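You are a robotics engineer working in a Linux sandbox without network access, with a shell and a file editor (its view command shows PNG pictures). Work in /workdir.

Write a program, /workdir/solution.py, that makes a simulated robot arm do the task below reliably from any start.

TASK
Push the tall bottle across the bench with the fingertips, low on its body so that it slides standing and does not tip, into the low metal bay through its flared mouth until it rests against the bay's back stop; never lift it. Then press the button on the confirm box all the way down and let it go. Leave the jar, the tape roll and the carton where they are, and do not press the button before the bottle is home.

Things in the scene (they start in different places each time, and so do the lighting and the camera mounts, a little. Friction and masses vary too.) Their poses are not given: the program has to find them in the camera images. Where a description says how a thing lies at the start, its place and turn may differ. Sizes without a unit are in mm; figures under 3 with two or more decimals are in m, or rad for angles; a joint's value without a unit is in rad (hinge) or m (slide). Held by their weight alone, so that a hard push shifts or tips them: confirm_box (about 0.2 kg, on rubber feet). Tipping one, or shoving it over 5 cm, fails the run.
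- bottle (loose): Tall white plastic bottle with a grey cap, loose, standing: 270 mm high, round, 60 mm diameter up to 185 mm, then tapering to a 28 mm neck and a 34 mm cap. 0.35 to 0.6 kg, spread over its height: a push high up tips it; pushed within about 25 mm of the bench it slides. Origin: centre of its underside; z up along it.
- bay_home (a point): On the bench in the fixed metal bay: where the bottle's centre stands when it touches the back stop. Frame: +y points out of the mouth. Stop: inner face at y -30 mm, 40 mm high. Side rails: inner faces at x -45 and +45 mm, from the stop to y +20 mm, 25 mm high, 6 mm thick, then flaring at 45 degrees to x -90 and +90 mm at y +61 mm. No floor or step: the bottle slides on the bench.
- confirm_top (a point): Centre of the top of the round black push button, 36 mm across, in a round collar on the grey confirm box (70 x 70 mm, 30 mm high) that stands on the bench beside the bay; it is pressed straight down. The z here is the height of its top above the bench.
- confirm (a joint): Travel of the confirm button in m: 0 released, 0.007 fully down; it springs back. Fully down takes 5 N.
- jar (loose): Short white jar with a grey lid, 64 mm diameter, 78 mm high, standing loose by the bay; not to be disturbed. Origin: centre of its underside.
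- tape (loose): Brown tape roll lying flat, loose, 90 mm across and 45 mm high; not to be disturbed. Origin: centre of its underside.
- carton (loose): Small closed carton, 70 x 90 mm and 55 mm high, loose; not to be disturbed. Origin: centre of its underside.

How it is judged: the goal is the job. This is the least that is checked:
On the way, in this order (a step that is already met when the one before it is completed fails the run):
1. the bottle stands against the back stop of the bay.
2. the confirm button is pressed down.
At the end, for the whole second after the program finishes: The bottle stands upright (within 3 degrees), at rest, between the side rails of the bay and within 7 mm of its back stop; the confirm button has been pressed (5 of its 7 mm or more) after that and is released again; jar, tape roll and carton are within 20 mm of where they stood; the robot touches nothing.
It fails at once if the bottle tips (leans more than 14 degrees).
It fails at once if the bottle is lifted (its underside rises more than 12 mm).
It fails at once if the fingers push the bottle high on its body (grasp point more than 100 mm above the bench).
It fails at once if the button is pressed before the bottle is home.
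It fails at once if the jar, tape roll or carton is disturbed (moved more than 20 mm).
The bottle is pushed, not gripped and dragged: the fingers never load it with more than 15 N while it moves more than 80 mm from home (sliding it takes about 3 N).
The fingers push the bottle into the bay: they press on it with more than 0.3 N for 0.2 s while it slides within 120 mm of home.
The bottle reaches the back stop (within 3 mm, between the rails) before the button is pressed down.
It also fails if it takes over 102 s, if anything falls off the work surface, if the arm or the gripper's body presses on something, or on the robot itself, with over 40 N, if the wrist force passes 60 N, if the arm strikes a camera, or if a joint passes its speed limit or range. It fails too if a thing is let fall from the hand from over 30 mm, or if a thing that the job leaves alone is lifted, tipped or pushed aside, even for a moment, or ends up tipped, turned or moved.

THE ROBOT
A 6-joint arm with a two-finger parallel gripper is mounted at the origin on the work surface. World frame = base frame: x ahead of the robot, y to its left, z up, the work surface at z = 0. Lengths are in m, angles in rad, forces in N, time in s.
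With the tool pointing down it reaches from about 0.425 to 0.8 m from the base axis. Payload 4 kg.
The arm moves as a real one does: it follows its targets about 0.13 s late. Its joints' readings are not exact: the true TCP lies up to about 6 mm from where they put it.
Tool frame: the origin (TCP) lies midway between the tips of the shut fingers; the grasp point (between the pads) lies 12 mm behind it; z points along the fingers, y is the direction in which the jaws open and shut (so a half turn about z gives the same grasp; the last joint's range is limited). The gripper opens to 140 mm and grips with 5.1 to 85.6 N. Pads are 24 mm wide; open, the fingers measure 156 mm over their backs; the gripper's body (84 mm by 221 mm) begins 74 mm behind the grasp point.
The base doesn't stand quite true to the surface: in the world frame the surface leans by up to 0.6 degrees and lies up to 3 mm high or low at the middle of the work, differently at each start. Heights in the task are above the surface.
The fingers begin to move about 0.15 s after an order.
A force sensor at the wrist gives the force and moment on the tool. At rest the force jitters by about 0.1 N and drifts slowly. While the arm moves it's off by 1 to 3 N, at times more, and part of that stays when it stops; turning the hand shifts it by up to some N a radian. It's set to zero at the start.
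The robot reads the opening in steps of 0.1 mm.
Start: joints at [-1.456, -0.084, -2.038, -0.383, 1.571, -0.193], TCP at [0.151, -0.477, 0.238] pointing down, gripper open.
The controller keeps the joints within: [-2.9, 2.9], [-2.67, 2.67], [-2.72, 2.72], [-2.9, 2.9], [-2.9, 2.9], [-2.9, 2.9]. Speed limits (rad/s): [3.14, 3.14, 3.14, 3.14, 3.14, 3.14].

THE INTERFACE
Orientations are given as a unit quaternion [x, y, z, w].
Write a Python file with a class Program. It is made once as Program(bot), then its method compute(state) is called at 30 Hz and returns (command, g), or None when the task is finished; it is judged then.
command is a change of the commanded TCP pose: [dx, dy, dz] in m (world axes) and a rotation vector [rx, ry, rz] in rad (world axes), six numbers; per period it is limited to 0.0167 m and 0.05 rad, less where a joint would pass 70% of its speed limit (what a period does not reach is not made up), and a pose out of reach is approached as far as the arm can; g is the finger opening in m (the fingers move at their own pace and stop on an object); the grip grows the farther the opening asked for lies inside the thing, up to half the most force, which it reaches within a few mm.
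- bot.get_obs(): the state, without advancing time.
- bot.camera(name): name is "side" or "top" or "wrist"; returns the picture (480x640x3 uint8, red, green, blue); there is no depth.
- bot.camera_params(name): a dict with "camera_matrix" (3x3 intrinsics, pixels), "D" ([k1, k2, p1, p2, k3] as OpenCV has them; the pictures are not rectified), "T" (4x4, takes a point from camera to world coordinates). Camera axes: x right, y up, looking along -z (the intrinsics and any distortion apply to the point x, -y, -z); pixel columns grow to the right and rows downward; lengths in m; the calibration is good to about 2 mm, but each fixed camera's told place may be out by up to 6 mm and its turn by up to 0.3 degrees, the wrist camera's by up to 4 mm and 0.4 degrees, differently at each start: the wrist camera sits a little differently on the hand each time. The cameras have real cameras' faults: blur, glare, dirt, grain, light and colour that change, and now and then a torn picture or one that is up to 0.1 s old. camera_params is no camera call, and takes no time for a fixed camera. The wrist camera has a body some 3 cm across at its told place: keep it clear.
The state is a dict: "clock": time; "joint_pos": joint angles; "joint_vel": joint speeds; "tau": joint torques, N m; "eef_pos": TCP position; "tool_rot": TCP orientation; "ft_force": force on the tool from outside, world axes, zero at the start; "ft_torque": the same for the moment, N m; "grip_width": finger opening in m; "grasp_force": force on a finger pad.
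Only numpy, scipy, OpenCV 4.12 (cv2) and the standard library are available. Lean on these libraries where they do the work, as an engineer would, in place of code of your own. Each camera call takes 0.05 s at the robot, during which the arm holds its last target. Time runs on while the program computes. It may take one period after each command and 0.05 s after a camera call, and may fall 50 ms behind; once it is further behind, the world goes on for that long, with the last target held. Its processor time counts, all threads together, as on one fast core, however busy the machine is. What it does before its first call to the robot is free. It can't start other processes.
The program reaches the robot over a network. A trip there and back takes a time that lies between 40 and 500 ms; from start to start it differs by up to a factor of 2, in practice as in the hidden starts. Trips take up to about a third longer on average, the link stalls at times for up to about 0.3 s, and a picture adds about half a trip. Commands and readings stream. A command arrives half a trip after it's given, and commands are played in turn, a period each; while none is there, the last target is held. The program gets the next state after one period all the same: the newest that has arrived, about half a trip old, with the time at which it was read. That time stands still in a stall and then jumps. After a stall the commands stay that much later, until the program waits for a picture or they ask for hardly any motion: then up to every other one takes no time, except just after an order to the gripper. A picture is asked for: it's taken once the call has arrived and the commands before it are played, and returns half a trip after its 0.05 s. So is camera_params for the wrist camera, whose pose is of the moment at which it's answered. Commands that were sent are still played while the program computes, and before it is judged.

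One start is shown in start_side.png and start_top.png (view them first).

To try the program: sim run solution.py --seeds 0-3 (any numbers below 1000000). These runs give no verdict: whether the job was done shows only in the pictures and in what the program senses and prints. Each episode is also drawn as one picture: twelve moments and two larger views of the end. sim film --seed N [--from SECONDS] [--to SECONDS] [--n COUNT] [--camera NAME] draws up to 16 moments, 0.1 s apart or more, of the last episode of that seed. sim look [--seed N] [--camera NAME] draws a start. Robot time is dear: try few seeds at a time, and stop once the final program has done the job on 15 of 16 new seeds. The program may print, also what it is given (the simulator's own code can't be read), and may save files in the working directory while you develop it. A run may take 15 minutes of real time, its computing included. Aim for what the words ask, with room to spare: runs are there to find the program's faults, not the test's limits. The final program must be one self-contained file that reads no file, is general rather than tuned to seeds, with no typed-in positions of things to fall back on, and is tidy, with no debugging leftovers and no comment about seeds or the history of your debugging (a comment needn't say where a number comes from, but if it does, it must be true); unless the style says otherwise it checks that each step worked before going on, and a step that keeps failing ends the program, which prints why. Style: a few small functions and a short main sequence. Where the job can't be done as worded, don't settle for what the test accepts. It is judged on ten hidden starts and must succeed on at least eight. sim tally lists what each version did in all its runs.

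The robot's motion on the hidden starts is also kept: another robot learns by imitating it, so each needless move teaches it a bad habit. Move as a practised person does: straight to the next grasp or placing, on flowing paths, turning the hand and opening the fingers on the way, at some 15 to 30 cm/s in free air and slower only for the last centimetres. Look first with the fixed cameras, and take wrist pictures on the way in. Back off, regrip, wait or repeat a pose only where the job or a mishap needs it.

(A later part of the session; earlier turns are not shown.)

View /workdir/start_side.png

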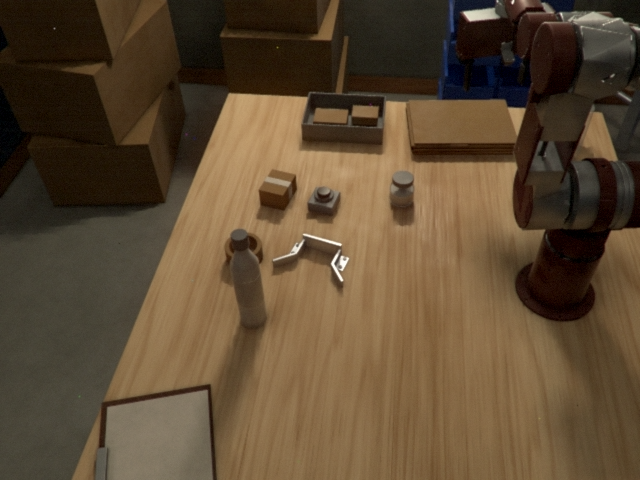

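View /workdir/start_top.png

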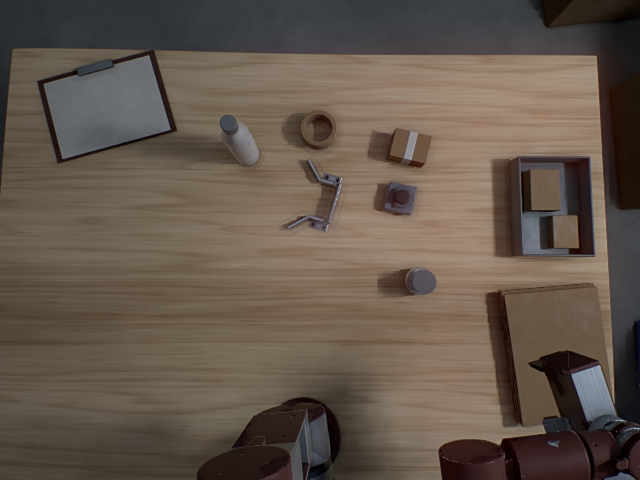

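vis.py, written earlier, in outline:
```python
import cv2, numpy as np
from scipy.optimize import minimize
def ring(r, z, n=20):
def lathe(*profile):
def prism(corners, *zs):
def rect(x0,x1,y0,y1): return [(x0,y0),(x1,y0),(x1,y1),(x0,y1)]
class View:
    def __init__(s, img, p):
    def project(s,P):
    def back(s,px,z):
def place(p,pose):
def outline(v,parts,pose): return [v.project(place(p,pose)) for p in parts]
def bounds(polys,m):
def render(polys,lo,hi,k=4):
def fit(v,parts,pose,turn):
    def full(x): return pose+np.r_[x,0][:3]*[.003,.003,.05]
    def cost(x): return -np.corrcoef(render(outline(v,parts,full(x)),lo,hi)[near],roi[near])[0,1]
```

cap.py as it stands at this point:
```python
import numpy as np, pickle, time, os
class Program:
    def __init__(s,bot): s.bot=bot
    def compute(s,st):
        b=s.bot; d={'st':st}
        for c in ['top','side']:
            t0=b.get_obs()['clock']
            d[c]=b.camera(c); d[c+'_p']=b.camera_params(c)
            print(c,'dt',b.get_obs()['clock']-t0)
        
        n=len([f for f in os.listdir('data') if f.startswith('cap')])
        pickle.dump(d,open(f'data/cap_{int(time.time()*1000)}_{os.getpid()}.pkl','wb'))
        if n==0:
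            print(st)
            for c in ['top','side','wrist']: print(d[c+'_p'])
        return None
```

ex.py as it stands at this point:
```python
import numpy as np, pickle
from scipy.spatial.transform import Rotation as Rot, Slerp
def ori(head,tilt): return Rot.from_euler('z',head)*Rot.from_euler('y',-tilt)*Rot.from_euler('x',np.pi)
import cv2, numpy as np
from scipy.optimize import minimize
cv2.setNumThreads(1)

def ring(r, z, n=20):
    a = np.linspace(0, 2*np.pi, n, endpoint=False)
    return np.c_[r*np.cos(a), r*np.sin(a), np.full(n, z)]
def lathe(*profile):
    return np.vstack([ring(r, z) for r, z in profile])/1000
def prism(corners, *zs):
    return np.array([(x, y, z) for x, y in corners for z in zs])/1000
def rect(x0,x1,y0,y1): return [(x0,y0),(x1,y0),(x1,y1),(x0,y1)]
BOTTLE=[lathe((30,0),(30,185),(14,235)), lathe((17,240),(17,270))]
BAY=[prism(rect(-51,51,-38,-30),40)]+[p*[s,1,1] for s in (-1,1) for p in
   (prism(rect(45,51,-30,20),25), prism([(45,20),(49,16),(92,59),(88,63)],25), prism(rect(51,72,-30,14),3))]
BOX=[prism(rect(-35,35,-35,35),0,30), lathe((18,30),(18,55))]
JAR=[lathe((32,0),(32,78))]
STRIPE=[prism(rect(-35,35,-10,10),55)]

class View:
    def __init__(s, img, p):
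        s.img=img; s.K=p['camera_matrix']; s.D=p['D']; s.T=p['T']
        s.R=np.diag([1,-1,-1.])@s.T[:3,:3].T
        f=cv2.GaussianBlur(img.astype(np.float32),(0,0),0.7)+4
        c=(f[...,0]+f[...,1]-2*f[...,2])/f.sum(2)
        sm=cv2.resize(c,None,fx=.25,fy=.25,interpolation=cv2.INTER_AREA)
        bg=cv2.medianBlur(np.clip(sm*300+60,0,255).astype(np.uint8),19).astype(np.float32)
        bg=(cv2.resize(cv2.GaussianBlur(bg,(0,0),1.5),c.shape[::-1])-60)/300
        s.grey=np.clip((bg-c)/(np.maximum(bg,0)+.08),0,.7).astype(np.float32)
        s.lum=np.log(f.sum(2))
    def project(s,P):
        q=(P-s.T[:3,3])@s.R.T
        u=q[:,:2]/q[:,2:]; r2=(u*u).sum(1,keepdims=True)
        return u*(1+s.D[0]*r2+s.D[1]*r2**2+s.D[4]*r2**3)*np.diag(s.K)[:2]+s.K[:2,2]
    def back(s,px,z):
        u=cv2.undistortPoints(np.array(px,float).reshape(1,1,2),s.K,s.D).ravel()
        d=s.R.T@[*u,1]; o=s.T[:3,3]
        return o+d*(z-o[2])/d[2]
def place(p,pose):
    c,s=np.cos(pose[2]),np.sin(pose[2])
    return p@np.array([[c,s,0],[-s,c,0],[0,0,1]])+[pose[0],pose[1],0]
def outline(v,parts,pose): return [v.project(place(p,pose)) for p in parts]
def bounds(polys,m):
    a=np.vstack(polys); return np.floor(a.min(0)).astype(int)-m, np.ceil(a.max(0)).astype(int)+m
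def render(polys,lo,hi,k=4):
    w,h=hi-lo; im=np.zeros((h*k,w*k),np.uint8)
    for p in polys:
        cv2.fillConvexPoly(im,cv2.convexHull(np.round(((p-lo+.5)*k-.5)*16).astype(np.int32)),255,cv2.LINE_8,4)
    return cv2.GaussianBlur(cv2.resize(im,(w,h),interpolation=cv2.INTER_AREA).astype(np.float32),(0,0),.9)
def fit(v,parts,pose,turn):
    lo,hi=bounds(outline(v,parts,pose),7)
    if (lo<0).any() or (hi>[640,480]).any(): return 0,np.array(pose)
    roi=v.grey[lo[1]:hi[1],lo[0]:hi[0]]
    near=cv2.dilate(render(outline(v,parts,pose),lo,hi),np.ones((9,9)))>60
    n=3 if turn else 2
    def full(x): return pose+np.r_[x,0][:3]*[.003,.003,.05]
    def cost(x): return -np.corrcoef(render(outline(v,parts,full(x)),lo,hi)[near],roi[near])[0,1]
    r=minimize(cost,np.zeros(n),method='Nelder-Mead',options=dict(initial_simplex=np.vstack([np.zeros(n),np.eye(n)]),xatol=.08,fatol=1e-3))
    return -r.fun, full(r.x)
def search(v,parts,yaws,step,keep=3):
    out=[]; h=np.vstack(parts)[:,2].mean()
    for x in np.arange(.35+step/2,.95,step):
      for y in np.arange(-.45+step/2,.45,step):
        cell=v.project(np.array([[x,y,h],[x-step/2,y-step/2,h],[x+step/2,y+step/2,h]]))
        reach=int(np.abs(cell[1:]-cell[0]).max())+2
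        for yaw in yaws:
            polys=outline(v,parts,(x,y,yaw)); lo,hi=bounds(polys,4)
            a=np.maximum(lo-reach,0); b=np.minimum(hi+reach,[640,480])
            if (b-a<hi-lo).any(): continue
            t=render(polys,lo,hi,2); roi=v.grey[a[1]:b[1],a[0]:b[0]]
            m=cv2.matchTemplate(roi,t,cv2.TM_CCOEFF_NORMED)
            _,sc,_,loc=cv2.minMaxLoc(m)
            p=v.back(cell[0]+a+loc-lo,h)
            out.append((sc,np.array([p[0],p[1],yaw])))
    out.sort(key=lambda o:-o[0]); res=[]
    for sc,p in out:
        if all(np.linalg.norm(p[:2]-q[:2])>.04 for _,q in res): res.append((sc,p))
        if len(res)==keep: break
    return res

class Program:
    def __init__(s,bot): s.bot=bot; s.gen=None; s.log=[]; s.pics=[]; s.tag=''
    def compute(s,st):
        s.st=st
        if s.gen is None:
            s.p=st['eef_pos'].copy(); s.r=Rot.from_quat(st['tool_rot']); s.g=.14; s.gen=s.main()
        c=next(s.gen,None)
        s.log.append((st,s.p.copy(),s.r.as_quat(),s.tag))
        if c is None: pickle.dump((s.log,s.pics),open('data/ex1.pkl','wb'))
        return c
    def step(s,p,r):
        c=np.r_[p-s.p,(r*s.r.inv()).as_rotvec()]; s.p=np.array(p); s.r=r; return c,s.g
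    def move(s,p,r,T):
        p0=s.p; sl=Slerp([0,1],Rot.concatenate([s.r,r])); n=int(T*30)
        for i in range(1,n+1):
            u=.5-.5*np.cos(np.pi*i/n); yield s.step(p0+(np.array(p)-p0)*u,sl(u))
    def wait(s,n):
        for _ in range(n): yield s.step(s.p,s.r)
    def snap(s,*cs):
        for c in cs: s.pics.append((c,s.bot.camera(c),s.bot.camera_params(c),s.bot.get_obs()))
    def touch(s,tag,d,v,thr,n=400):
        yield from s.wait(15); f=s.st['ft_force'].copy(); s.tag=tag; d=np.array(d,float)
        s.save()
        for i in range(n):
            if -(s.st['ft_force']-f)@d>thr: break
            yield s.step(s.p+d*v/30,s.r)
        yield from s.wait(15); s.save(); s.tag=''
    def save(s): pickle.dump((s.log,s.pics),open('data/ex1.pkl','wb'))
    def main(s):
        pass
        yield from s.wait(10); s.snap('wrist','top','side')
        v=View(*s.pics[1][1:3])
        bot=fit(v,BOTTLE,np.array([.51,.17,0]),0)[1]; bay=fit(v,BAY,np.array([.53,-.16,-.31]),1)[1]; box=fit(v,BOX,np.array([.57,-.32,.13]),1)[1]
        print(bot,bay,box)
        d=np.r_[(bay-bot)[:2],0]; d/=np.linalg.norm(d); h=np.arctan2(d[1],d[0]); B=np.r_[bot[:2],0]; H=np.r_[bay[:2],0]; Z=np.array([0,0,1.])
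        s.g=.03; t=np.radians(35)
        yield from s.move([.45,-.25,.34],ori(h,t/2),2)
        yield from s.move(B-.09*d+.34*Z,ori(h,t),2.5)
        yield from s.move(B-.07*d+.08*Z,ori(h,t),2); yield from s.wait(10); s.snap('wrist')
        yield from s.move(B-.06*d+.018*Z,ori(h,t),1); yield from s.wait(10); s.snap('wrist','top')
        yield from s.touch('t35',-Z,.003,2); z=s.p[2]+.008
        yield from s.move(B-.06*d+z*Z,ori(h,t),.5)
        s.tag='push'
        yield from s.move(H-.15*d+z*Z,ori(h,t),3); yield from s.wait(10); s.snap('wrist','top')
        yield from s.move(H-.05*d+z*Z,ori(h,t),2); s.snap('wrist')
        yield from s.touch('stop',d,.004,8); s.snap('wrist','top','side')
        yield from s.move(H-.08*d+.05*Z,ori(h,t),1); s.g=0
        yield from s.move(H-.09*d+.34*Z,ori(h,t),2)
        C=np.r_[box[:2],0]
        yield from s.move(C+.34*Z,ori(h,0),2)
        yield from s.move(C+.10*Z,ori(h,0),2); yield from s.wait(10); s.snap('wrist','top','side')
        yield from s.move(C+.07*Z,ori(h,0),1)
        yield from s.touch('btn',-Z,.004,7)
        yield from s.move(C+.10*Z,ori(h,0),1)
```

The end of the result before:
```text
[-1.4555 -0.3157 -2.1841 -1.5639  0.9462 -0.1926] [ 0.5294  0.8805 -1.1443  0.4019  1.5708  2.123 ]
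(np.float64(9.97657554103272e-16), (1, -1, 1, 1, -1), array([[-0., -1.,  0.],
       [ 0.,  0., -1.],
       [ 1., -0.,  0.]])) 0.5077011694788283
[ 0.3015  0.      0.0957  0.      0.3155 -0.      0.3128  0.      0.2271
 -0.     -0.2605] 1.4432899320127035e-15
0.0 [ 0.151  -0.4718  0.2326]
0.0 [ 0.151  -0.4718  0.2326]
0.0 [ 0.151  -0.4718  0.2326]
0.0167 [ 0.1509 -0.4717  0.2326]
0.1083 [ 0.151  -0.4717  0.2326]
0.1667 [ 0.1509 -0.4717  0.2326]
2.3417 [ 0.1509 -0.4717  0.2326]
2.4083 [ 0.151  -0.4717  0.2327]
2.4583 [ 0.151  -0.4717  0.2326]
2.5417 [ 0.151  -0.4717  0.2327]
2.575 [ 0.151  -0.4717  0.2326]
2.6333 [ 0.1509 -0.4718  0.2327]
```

```bash
cd /workdir; cat > ov.py <<'E'
from vis import *
import pickle,itertools
from scipy.spatial.transform import Rotation as Rot
log,pics=pickle.load(open('data/ex1.pkl','rb'))
def frames(q):
    e=lambda a,v:Rot.from_euler(a,v)
    R1=e('z',q[0]);R2=R1*e('y',q[1]);R3=R2*e('y',-q[2]);R4=R3*e('y',q[3])
    s=np.array([0,0,.3015]); el=s+R2.apply([0,0,.3155]); w=el+R3.apply([0,0,.3128]); lat=R1.apply([0,1,0]); j5=w+.0957*lat+R4.apply([0,0,.2271])
    return s,el,w,lat,j5
T=[]
for c,im,p,st in pics[3:]:
    if c=='wrist': continue
    v=View(im,p); big=cv2.resize(im[...,::-1],None,fx=3,fy=3,interpolation=cv2.INTER_CUBIC)
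    R=Rot.from_quat(st['tool_rot']); P=lambda x:tuple(np.round(v.project(np.array([x]))[0]*3+1).astype(int))
    C=[st['eef_pos']+R.apply(np.array(k)/1000) for k in itertools.product((-42,42),(-110,110),(-86,-170))]
    for i in range(8):
        for j in (1,2,4):
            if i&j==0: cv2.line(big,P(C[i]),P(C[i|j]),(0,255,0),1)
    s,el,w,lat,j5=frames(st['joint_pos'])
    pts=[s,el,w,w+.0957*lat,j5,st['eef_pos']]
    for a,b in zip(pts,pts[1:]): cv2.line(big,P(a),P(b),(0,255,255),1)
    for k in (-.1,-.05,0,.05,.1,.15): cv2.circle(big,P(w+k*lat),3,(255,255,0),-1)
    cv2.polylines(big,[np.int32(v.project(ring(.09,0))*3+1)],True,(255,0,255))
    x,y=P((j5+w)/2); x=np.clip(x-330,0,1920-660); y=np.clip(y-400,0,1440-900); T.append(big[y:y+900,x:x+660])
cv2.imwrite('m.png',np.vstack([np.hstack(T[:3]),np.hstack(T[3:6])]))
E
python3 ov.py
```

View /workdir/m.png

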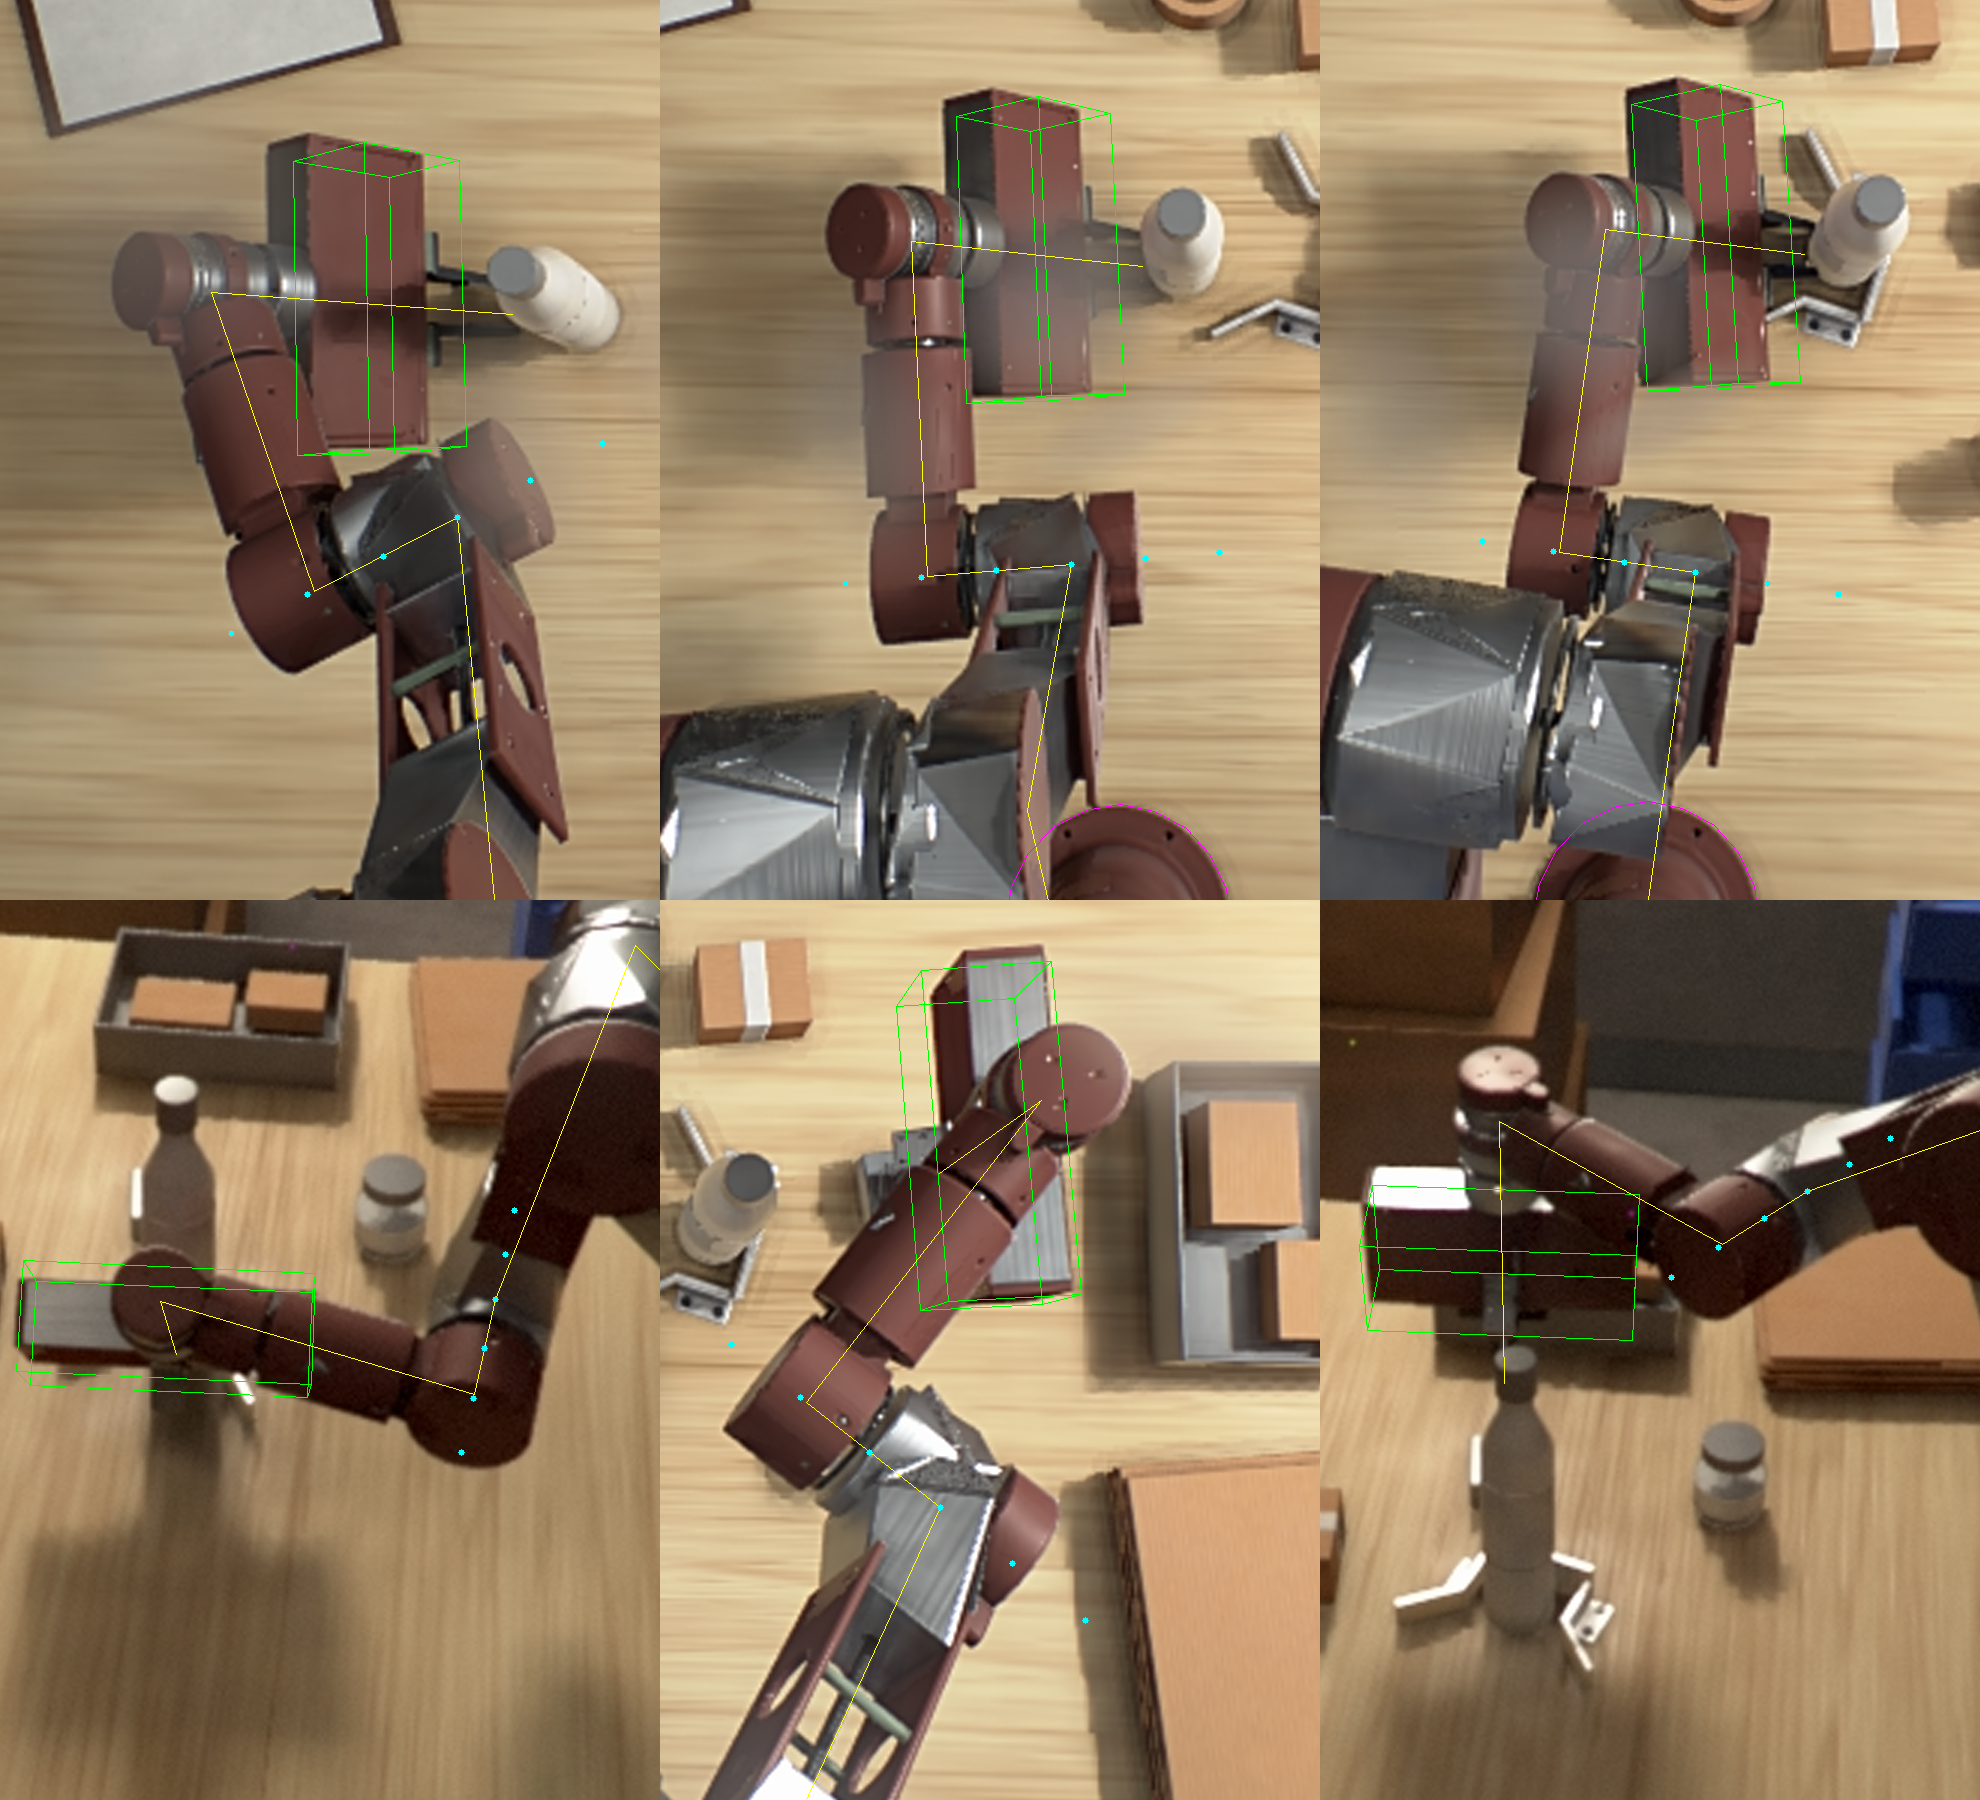

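```bash
cd /workdir; cat > st.py <<'E'
import pickle,numpy as np
from scipy.spatial.transform import Rotation as Rot
np.set_printoptions(precision=0,suppress=True,linewidth=200)
def ori(head,tilt): return Rot.from_euler('z',head)*Rot.from_euler('y',-tilt)*Rot.from_euler('x',np.pi)
def ik(p,R):
    z=R.apply([0,0,1]); j5=p-.2605*z; q1=np.arctan2(j5[1],j5[0])-np.arcsin(.0957/np.hypot(*j5[:2]))
    lat=np.array([-np.sin(q1),np.cos(q1),0]); d=np.cross(z,lat); d/=np.linalg.norm(d)
    w=j5-.0957*lat-.2271*d; D=np.linalg.norm(w-[0,0,.3015])
    q3=np.arccos(np.clip((D*D-.3155**2-.3128**2)/(2*.3155*.3128),-1,1))
    x=R.apply([1,0,0]); q6=np.arctan2(np.cross(d,x)@z,d@x)
    return w,lat,j5,q3,q6
for i,r in enumerate(pickle.load(open('R.pkl','rb'))):
    H=r['bay']; c,s=np.cos(H[2]),np.sin(H[2]); M=np.array([[c,-s],[s,c]]); L=lambda p:(p[:2]-H[:2])@M
    B=r['bot'][:2]; E=H[:2]+M@[0,.06]; d=E-B; h0=np.arctan2(d[1],d[0]); h1=H[2]-np.pi/2; out=[]
    for P,h,k in ((B,h0,.06),(H[:2],h1,.03)):
        w,lat,j5,q3,q6=ik(np.r_[P-k*np.array([np.cos(h),np.sin(h)]),.013],ori(h,np.radians(30)))
        out.append(f'w r{np.hypot(*w[:2]):.2f} z{w[2]:.2f} q3 {q3:.2f} q6 {q6:.2f}')
    C=r['box'][:2]; d=C-H[:2]; w,lat,j5,q3,q6=ik(np.r_[C,.043],ori(np.arctan2(d[1],d[0]),0))
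    pts=np.vstack([np.linspace(j5,w+.0957*lat,10),np.linspace(w+.13*lat,w-.05*lat,5)])
    print(i,'bot',L(B)*1000,'jar',L(r['jar'])*1000,'box',L(C)*1000,f'dh {np.degrees(h0-h1):.0f}',out,f'link {np.linalg.norm(pts[:,:2]-H[:2],axis=1).min():.3f} r{np.hypot(*w[:2]):.2f}')
E
python3 st.py
```

```text
0 bot [-117.  299.] jar [-114. -196.] box [  82. -143.] dh 26 ['w r0.37 z0.28 q3 1.88 q6 1.94', 'w r0.35 z0.26 q3 1.95 q6 1.73'] link 0.106 r0.42
1 bot [-209.  230.] jar [  94. -108.] box [ 102. -111.] dh 51 ['w r0.31 z0.23 q3 2.07 q6 1.51', 'w r0.47 z0.27 q3 1.43 q6 1.87'] link 0.098 r0.52
2 bot [-34. 250.] jar [137. 158.] box [145. 159.] dh 10 ['w r0.31 z0.25 q3 2.09 q6 1.63', 'w r0.34 z0.20 q3 1.95 q6 1.26'] link 0.128 r0.48
3 bot [222. 242.] jar [ 177. -132.] box [ -83. -266.] dh -51 ['w r0.61 z0.33 q3 0.53 q6 2.52', 'w r0.23 z0.18 q3 2.30 q6 1.06'] link 0.157 r0.41
4 bot [-244.  336.] jar [182. -94.] box [  92. -160.] dh 41 ['w r0.36 z0.28 q3 1.90 q6 1.94', 'w r0.39 z0.27 q3 1.78 q6 1.85'] link 0.131 r0.44
5 bot [-12. 236.] jar [196. 138.] box [  78. -188.] dh 4 ['w r0.39 z0.29 q3 1.82 q6 2.06', 'w r0.29 z0.24 q3 2.17 q6 1.60'] link 0.108 r0.40
6 bot [-45. 256.] jar [-175.   -6.] box [ -21. -271.] dh 13 ['w r0.37 z0.28 q3 1.89 q6 1.95', 'w r0.31 z0.24 q3 2.07 q6 1.61'] link 0.196 r0.37
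7 bot [ 94. 153.] jar [262. -23.] box [  24. -231.] dh -45 ['w r0.56 z0.34 q3 0.93 q6 2.78', 'w r0.27 z0.28 q3 2.24 q6 1.92'] link 0.182 r0.26
8 bot [144. 312.] jar [ 269. -103.] box [  14. -295.] dh -30 ['w r0.54 z0.33 q3 1.08 q6 2.51', 'w r0.19 z0.22 q3 2.46 q6 1.40'] link 0.134 r0.38
9 bot [-157.  522.] jar [-144.  -94.] box [  26. -223.] dh 19 ['w r0.47 z0.31 q3 1.45 q6 2.28', 'w r0.30 z0.23 q3 2.13 q6 1.53'] link 0.145 r0.40
10 bot [ 95. 457.] jar [ 99. 469.] box [ -25. -158.] dh -13 ['w r0.44 z0.32 q3 1.58 q6 2.33', 'w r0.19 z0.18 q3 2.40 q6 1.02'] link 0.106 r0.34
11 bot [-70. 254.] jar [138. -83.] box [  67. -170.] dh 20 ['w r0.44 z0.28 q3 1.59 q6 1.99', 'w r0.39 z0.27 q3 1.81 q6 1.83'] link 0.143 r0.41
12 bot [ 68. 409.] jar [252.  87.] box [  81. -286.] dh -11 ['w r0.64 z0.33 q3 0.00 q6 2.54', 'w r0.28 z0.26 q3 2.22 q6 1.78'] link 0.157 r0.38
13 bot [-29. 465.] jar [ 138. -105.] box [ -26. -228.] dh 4 ['w r0.58 z0.31 q3 0.79 q6 2.28', 'w r0.35 z0.24 q3 1.92 q6 1.58'] link 0.200 r0.39
14 bot [ 98. 173.] jar [247. 147.] box [  95. -206.] dh -41 ['w r0.58 z0.34 q3 0.80 q6 2.73', 'w r0.28 z0.27 q3 2.21 q6 1.88'] link 0.130 r0.34
15 bot [-71. 323.] jar [  72. -139.] box [ -55. -163.] dh 15 ['w r0.38 z0.26 q3 1.82 q6 1.75', 'w r0.40 z0.22 q3 1.71 q6 1.38'] link 0.163 r0.44
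16 bot [137. 205.] jar [ 275. -243.] box [  94. -224.] dh -43 ['w r0.61 z0.34 q3 0.43 q6 2.77', 'w r0.26 z0.27 q3 2.27 q6 1.86'] link 0.130 r0.33
17 bot [ 78. 337.] jar [ 84. 346.] box [ 251. -220.] dh -16 ['w r0.38 z0.31 q3 1.84 q6 2.20', 'w r0.20 z0.18 q3 2.39 q6 1.06'] link 0.106 r0.59
18 bot [ 62. 342.] jar [232.  47.] box [  26. -220.] dh -12 ['w r0.66 z0.33 q3 0.00 q6 2.54', 'w r0.34 z0.28 q3 2.00 q6 1.91'] link 0.193 r0.31
19 bot [ 27. 202.] jar [-182. -287.] box [ -10. -298.] dh -11 ['w r0.51 z0.30 q3 1.27 q6 2.18', 'w r0.36 z0.24 q3 1.91 q6 1.61'] link 0.208 r0.43
20 bot [-45. 284.] jar [-117. -289.] box [  23. -202.] dh 11 ['w r0.41 z0.30 q3 1.73 q6 2.10', 'w r0.30 z0.25 q3 2.11 q6 1.69'] link 0.162 r0.35
21 bot [-32. 120.] jar [-249. -259.] box [ -37. -250.] dh 28 ['w r0.26 z0.21 q3 2.22 q6 1.29', 'w r0.34 z0.24 q3 1.96 q6 1.55'] link 0.204 r0.39
22 bot [ 98. 326.] jar [ 207. -101.] box [ -16. -279.] dh -20 ['w r0.55 z0.32 q3 1.02 q6 2.37', 'w r0.27 z0.22 q3 2.20 q6 1.40'] link 0.164 r0.41
23 bot [-30. 284.] jar [180. -94.] box [  53. -284.] dh 8 ['w r0.36 z0.29 q3 1.91 q6 2.05', 'w r0.27 z0.23 q3 2.23 q6 1.53'] link 0.142 r0.43
24 bot [-132.  172.] jar [-214. -275.] box [ -49. -187.] dh 50 ['w r0.17 z0.20 q3 2.48 q6 1.21', 'w r0.35 z0.25 q3 1.93 q6 1.69'] link 0.186 r0.32
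25 bot [119. 452.] jar [292. -17.] box [  49. -222.] dh -17 ['w r0.46 z0.32 q3 1.50 q6 2.38', 'w r0.17 z0.18 q3 2.45 q6 1.02'] link 0.051 r0.42
26 bot [-76. 432.] jar [ -60. -180.] box [  88. -249.] dh 12 ['w r0.47 z0.31 q3 1.44 q6 2.25', 'w r0.29 z0.24 q3 2.15 q6 1.59'] link 0.122 r0.44
27 bot [ 31. 293.] jar [-155. -150.] box [  40. -143.] dh -8 ['w r0.40 z0.29 q3 1.75 q6 2.02', 'w r0.29 z0.20 q3 2.11 q6 1.21'] link 0.080 r0.44
28 bot [151. 338.] jar [197. -73.] box [ -16. -167.] dh -28 ['w r0.55 z0.31 q3 1.01 q6 2.27', 'w r0.29 z0.18 q3 2.08 q6 1.04'] link 0.115 r0.44
29 bot [160. 128.] jar [ 293. -140.] box [-107. -245.] dh -67 ['w r0.57 z0.34 q3 0.85 q6 2.75', 'w r0.20 z0.22 q3 2.42 q6 1.38'] link 0.194 r0.27
30 bot [ 39. 257.] jar [142. -83.] box [ -27. -259.] dh -11 ['w r0.45 z0.29 q3 1.55 q6 2.05', 'w r0.32 z0.21 q3 2.01 q6 1.29'] link 0.164 r0.47
31 bot [-130.  219.] jar [-278. -251.] box [   3. -202.] dh 39 ['w r0.30 z0.22 q3 2.09 q6 1.38', 'w r0.44 z0.25 q3 1.56 q6 1.64'] link 0.180 r0.47
32 bot [ -9. 152.] jar [-103. -286.] box [  35. -303.] dh 5 ['w r0.47 z0.30 q3 1.44 q6 2.17', 'w r0.38 z0.28 q3 1.85 q6 1.99'] link 0.235 r0.35
33 bot [-183.  251.] jar [ 99. 124.] box [  67. -281.] dh 44 ['w r0.25 z0.24 q3 2.29 q6 1.60', 'w r0.38 z0.26 q3 1.84 q6 1.74'] link 0.179 r0.47
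34 bot [  8. 309.] jar [-218.  -48.] box [ -24. -168.] dh -2 ['w r0.41 z0.27 q3 1.70 q6 1.84', 'w r0.37 z0.19 q3 1.81 q6 1.17'] link 0.134 r0.49
35 bot [-133.  343.] jar [139. -43.] box [   6. -177.] dh 25 ['w r0.22 z0.23 q3 2.38 q6 1.50', 'w r0.37 z0.20 q3 1.81 q6 1.20'] link 0.124 r0.51
36 bot [ 83. 432.] jar [146. -20.] box [  54. -180.] dh -13 ['w r0.67 z0.32 q3 0.00 q6 2.44', 'w r0.34 z0.24 q3 1.99 q6 1.58'] link 0.131 r0.43
37 bot [ 68. 229.] jar [ -68. -275.] box [  -5. -147.] dh -22 ['w r0.52 z0.33 q3 1.20 q6 2.47', 'w r0.27 z0.25 q3 2.26 q6 1.71'] link 0.131 r0.26
38 bot [-39. 283.] jar [-173. -279.] box [ -30. -212.] dh 10 ['w r0.36 z0.28 q3 1.92 q6 1.96', 'w r0.30 z0.23 q3 2.12 q6 1.49'] link 0.179 r0.36
39 bot [-31. 241.] jar [-177. -322.] box [ -16. -198.] dh 10 ['w r0.52 z0.30 q3 1.21 q6 2.12', 'w r0.41 z0.27 q3 1.72 q6 1.87'] link 0.192 r0.35
40 bot [160. 181.] jar [253. -20.] box [ -72. -302.] dh -53 ['w r0.58 z0.33 q3 0.82 q6 2.48', 'w r0.26 z0.19 q3 2.21 q6 1.10'] link 0.170 r0.46
41 bot [-46. 374.] jar [155. -82.] box [ -12. -186.] dh 8 ['w r0.21 z0.25 q3 2.43 q6 1.70', 'w r0.29 z0.17 q3 2.08 q6 0.92'] link 0.108 r0.48
42 bot [ 23. 402.] jar [ -97. -103.] box [ -28. -210.] dh -4 ['w r0.49 z0.32 q3 1.37 q6 2.35', 'w r0.24 z0.23 q3 2.33 q6 1.49'] link 0.165 r0.30
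43 bot [ 19. 146.] jar [110. -87.] box [  11. -174.] dh -13 ['w r0.41 z0.28 q3 1.70 q6 1.94', 'w r0.33 z0.21 q3 1.99 q6 1.35'] link 0.129 r0.44
44 bot [  9. 393.] jar [252.  73.] box [  57. -179.] dh -2 ['w r0.43 z0.31 q3 1.63 q6 2.28', 'w r0.22 z0.22 q3 2.37 q6 1.39'] link 0.094 r0.37
45 bot [-224.  414.] jar [-205. -134.] box [   3. -192.] dh 32 ['w r0.35 z0.28 q3 1.95 q6 1.91', 'w r0.40 z0.24 q3 1.74 q6 1.55'] link 0.163 r0.45
46 bot [114. 123.] jar [-212. -212.] box [  17. -255.] dh -61 ['w r0.56 z0.34 q3 0.96 q6 2.63', 'w r0.25 z0.21 q3 2.27 q6 1.32'] link 0.123 r0.42
47 bot [  1. 369.] jar [-238. -179.] box [ -29. -247.] dh -0 ['w r0.54 z0.30 q3 1.08 q6 2.13', 'w r0.39 z0.23 q3 1.78 q6 1.47'] link 0.197 r0.46
48 bot [107. 362.] jar [250.  16.] box [ -81. -179.] dh -19 ['w r0.48 z0.32 q3 1.42 q6 2.34', 'w r0.21 z0.20 q3 2.37 q6 1.19'] link 0.164 r0.30
49 bot [217. 455.] jar [258. 141.] box [ -83. -211.] dh -29 ['w r0.56 z0.32 q3 0.93 q6 2.32', 'w r0.27 z0.16 q3 2.12 q6 0.82'] link 0.139 r0.47
50 bot [ 11. 384.] jar [258.  70.] box [  96. -168.] dh -2 ['w r0.48 z0.31 q3 1.42 q6 2.30', 'w r0.26 z0.23 q3 2.27 q6 1.50'] link 0.077 r0.41
51 bot [-248.  269.] jar [132. -40.] box [ -35. -194.] dh 50 ['w r0.13 z0.20 q3 2.61 q6 1.21', 'w r0.41 z0.23 q3 1.69 q6 1.47'] link 0.179 r0.45
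52 bot [-91. 173.] jar [-202. -204.] box [ -25. -245.] dh 39 ['w r0.14 z0.19 q3 2.56 q6 1.10', 'w r0.30 z0.22 q3 2.11 q6 1.41'] link 0.171 r0.40
53 bot [-17. 192.] jar [-171. -314.] box [ 136. -237.] dh 7 ['w r0.52 z0.30 q3 1.20 q6 2.15', 'w r0.41 z0.28 q3 1.70 q6 1.95'] link 0.161 r0.48
54 bot [-254.  344.] jar [ 148. -215.] box [  51. -221.] dh 42 ['w r0.39 z0.27 q3 1.80 q6 1.86', 'w r0.46 z0.27 q3 1.51 q6 1.82'] link 0.189 r0.48
55 bot [-172.  207.] jar [-115. -279.] box [  51. -261.] dh 49 ['w r0.28 z0.25 q3 2.20 q6 1.63', 'w r0.39 z0.28 q3 1.80 q6 1.95'] link 0.208 r0.38
56 bot [118. 469.] jar [-124.  -65.] box [  41. -163.] dh -16 ['w r0.41 z0.31 q3 1.72 q6 2.31', 'w r0.18 z0.16 q3 2.39 q6 0.84'] link 0.051 r0.41
57 bot [  6. 218.] jar [  93. -117.] box [  23. -247.] dh -2 ['w r0.39 z0.27 q3 1.82 q6 1.85', 'w r0.33 z0.21 q3 1.98 q6 1.31'] link 0.132 r0.50
58 bot [-76. 371.] jar [-172. -217.] box [  24. -209.] dh 14 ['w r0.51 z0.30 q3 1.22 q6 2.13', 'w r0.39 z0.25 q3 1.79 q6 1.71'] link 0.177 r0.42
59 bot [-16. 451.] jar [302. -21.] box [  76. -171.] dh 2 ['w r0.49 z0.32 q3 1.37 q6 2.38', 'w r0.23 z0.23 q3 2.37 q6 1.52'] link 0.092 r0.36
60 bot [-66. 305.] jar [228. -52.] box [  52. -233.] dh 15 ['w r0.30 z0.27 q3 2.15 q6 1.84', 'w r0.29 z0.22 q3 2.13 q6 1.37'] link 0.110 r0.46
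61 bot [-163.   54.] jar [  90. -268.] box [ -10. -268.] dh 92 ['w r0.05 z0.13 q3 2.56 q6 -0.18', 'w r0.40 z0.25 q3 1.75 q6 1.70'] link 0.219 r0.42
```

```bash
cd /workdir; sed -i "s#data/cap_#data/cbp_#" cap.py; for s in 147 137 138 122 104 103 115 142; do sim run cap.py --seeds $s >/dev/null; done; cat > t2.py <<'E'
from vis import *
import pickle,glob
np.set_printoptions(precision=3,suppress=True)
T=[]
for f in sorted(glob.glob('data/cbp*')):
    d=pickle.load(open(f,'rb')); v=View(d['top'],d['top_p'])
    b=fit(v,BOTTLE,search(v,BOTTLE,[0],.1,1)[0][1],0)[1]; H=fit(v,BAY,search(v,BAY,np.radians(np.arange(-60,61,6)),.3,1)[0][1],1)[1]
    c,s=np.cos(H[2]),np.sin(H[2]); print(b,H,(b-H)[:2]@np.array([[c,-s],[s,c]])); T.append(d['top'][30:330,100:580,::-1])
cv2.imwrite('m.png',np.vstack([np.hstack(T[:4]),np.hstack(T[4:])]))
E
python3 t2.py
```

View /workdir/m.png

```text
[0.433 0.102 0.   ] [0.598 0.05  0.038] [-0.163  0.058]
[0.378 0.207 0.   ] [ 0.657 -0.045  0.086] [-0.256  0.275]
[0.394 0.174 0.   ] [0.528 0.031 0.286] [-0.089  0.175]
[0.669 0.255 0.   ] [ 0.506 -0.149 -0.183] [0.087 0.428]
[0.633 0.304 0.   ] [ 0.49  -0.013 -0.233] [0.066 0.342]
[0.44  0.231 0.   ] [ 0.442 -0.118  0.239] [0.081 0.339]
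[0.584 0.134 0.   ] [ 0.449 -0.029  0.209] [0.165 0.131]
[0.409 0.286 0.   ] [ 0.426 -0.203  0.294] [0.125 0.473]
```

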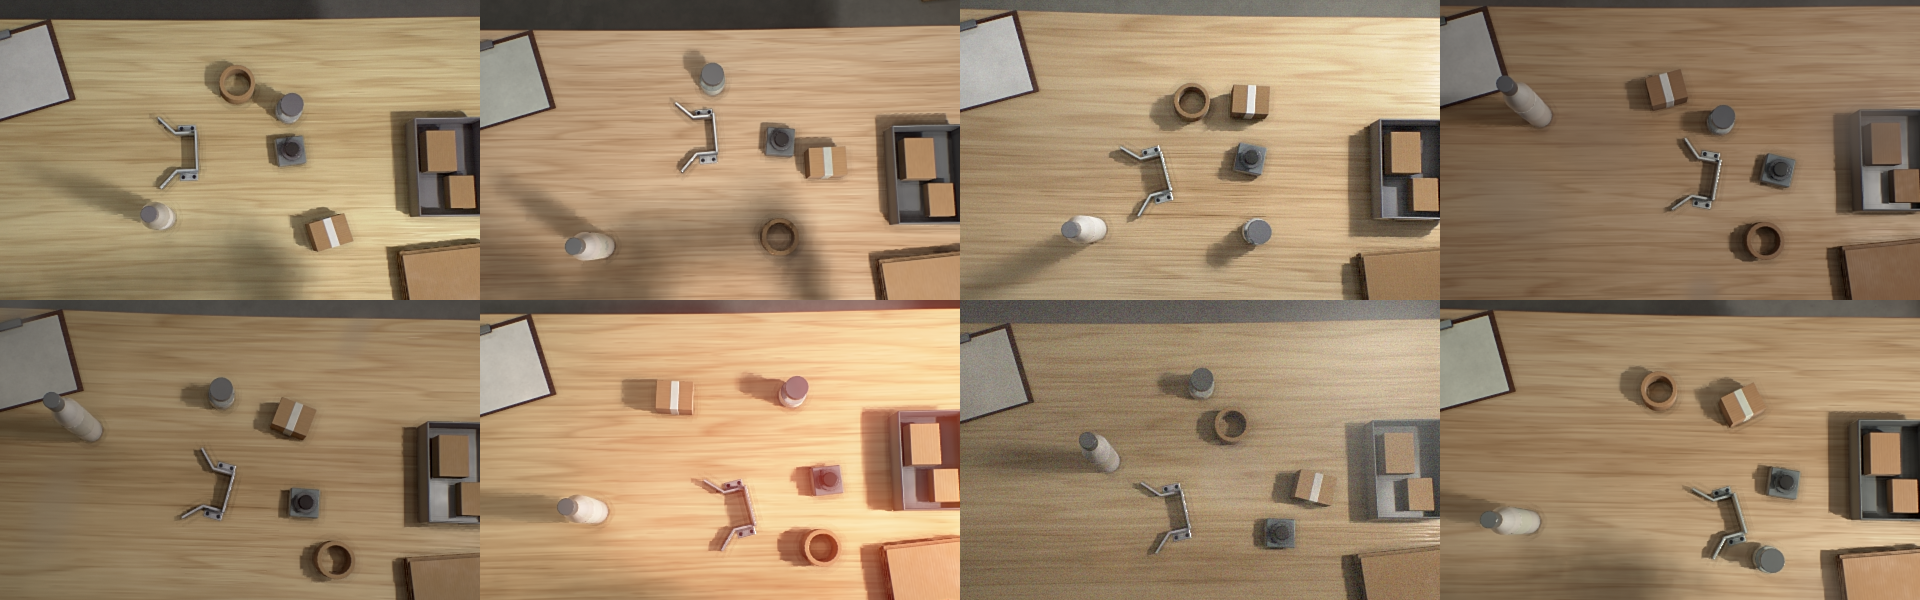

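```bash
cd /workdir; python3 - <<'E'
s=open('ex.py').read()
s=s[:s.index("    def main")].replace('ex1.pkl','ex2.pkl')+'''    def main(s):
        for i in range(24): s.snap('top')
        s.g=.04
        yield from s.move([.5,-.2,.45],ori(-1.3,0),2)
        yield from s.move([.72,-.05,.62],Rot.from_matrix(np.array([[0,-1,0],[0,0,-1.],[1,0,0]]).T)*Rot.identity() if 0 else Rot.from_matrix(np.array([[0,-1,0],[0,0,-1.],[1,0,0]]).T if 0 else ori(-1.57,0).as_matrix()),1) if 0 else iter(())
        R=Rot.from_matrix(np.array([[-1,0,0],[0,0,-1.],[0,-1,0]]).T)
        yield from s.move([.42,-.2,.62],R,3.5)
        yield from s.wait(15); s.snap('top','side'); s.save()
'''
s=s.replace("[[-1,0,0],[0,0,-1.],[0,-1,0]]","[[1,0,0],[0,0,1.],[0,-1,0]]")
open('ex2.py','w').write(s)
import numpy as np; print(np.linalg.det(np.array([[1,0,0],[0,0,1.],[0,-1,0]])))
E
sed -i '/if 0 else iter/d' ex2.py; sim run ex2.py --seeds 3; cat > ov2.py <<'E'
from vis import *
import pickle,itertools
from scipy.spatial.transform import Rotation as Rot
log,pics=pickle.load(open('data/ex2.pkl','rb'))
g=[cv2.cvtColor(p[1],cv2.COLOR_RGB2GRAY).astype(np.float32) for p in pics[:24]]; m=np.median(g,0)
print([(round(float(x.mean())),round(float(np.abs(x-m*x.mean()/m.mean()).mean(1).max()),1)) for x in g])
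T=[]
for c,im,p,st in pics[24:]:
    v=View(im,p); big=cv2.resize(im[...,::-1],None,fx=4,fy=4,interpolation=cv2.INTER_CUBIC); print(st['joint_pos'],st['eef_pos'])
    R=Rot.from_quat(st['tool_rot']); P=lambda x:tuple(np.round(v.project(np.array([x]))[0]*4+1.5).astype(int))
    C=[st['eef_pos']+R.apply(np.array(k)/1000) for k in itertools.product((-42,42),(-110,110),(-86,-170))]
    for i in range(8):
        for j in (1,2,4):
            if i&j==0: cv2.line(big,P(C[i]),P(C[i|j]),(0,255,0),1)
    for k in range(0,130,10): cv2.circle(big,P(st['eef_pos']+R.apply([0,.02,-k/1000])),2,(0,255,255),-1)
    x,y=P(st['eef_pos']+R.apply([0,0,-.1])); x=np.clip(x-500,0,2560-1000); y=np.clip(y-500,0,1920-1000); T.append(big[y:y+1000,x:x+1000])
cv2.imwrite('m.png',np.hstack(T))
E
python3 ov2.py
```

View /workdir/m.png

```text
1.0
seed 3: ran (18.72 s, 0.07 s of it while the program computed)
  peaks (forces smoothed over 0.04 s; joint_speed as a share of its limit): {'wrist_N': 2.38, 'joint_speed': 0.7}
seed 3 drawn, picture: /workdir/pics/film_25_3.png
1 run
[(129, 1.7), (129, 1.4), (129, 1.5), (129, 1.4), (129, 1.6), (129, 1.5), (129, 1.5), (129, 1.6), (129, 1.4), (129, 1.4), (129, 1.6), (129, 1.8), (129, 1.4), (129, 1.5), (129, 1.5), (129, 1.6), (129, 1.4), (129, 1.4), (129, 1.6), (129, 1.6), (129, 1.5), (129, 1.4), (129, 1.5), (129, 1.6)]
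[-0.09470486  0.0364702  -2.05712648 -1.39574083  0.08831039 -0.82932128] [ 0.42855649 -0.20524044  0.61987339]
[-0.09467721  0.03648655 -2.05838873 -1.39597261  0.08813245 -0.82937758] [ 0.42849852 -0.20522666  0.61938524]
```

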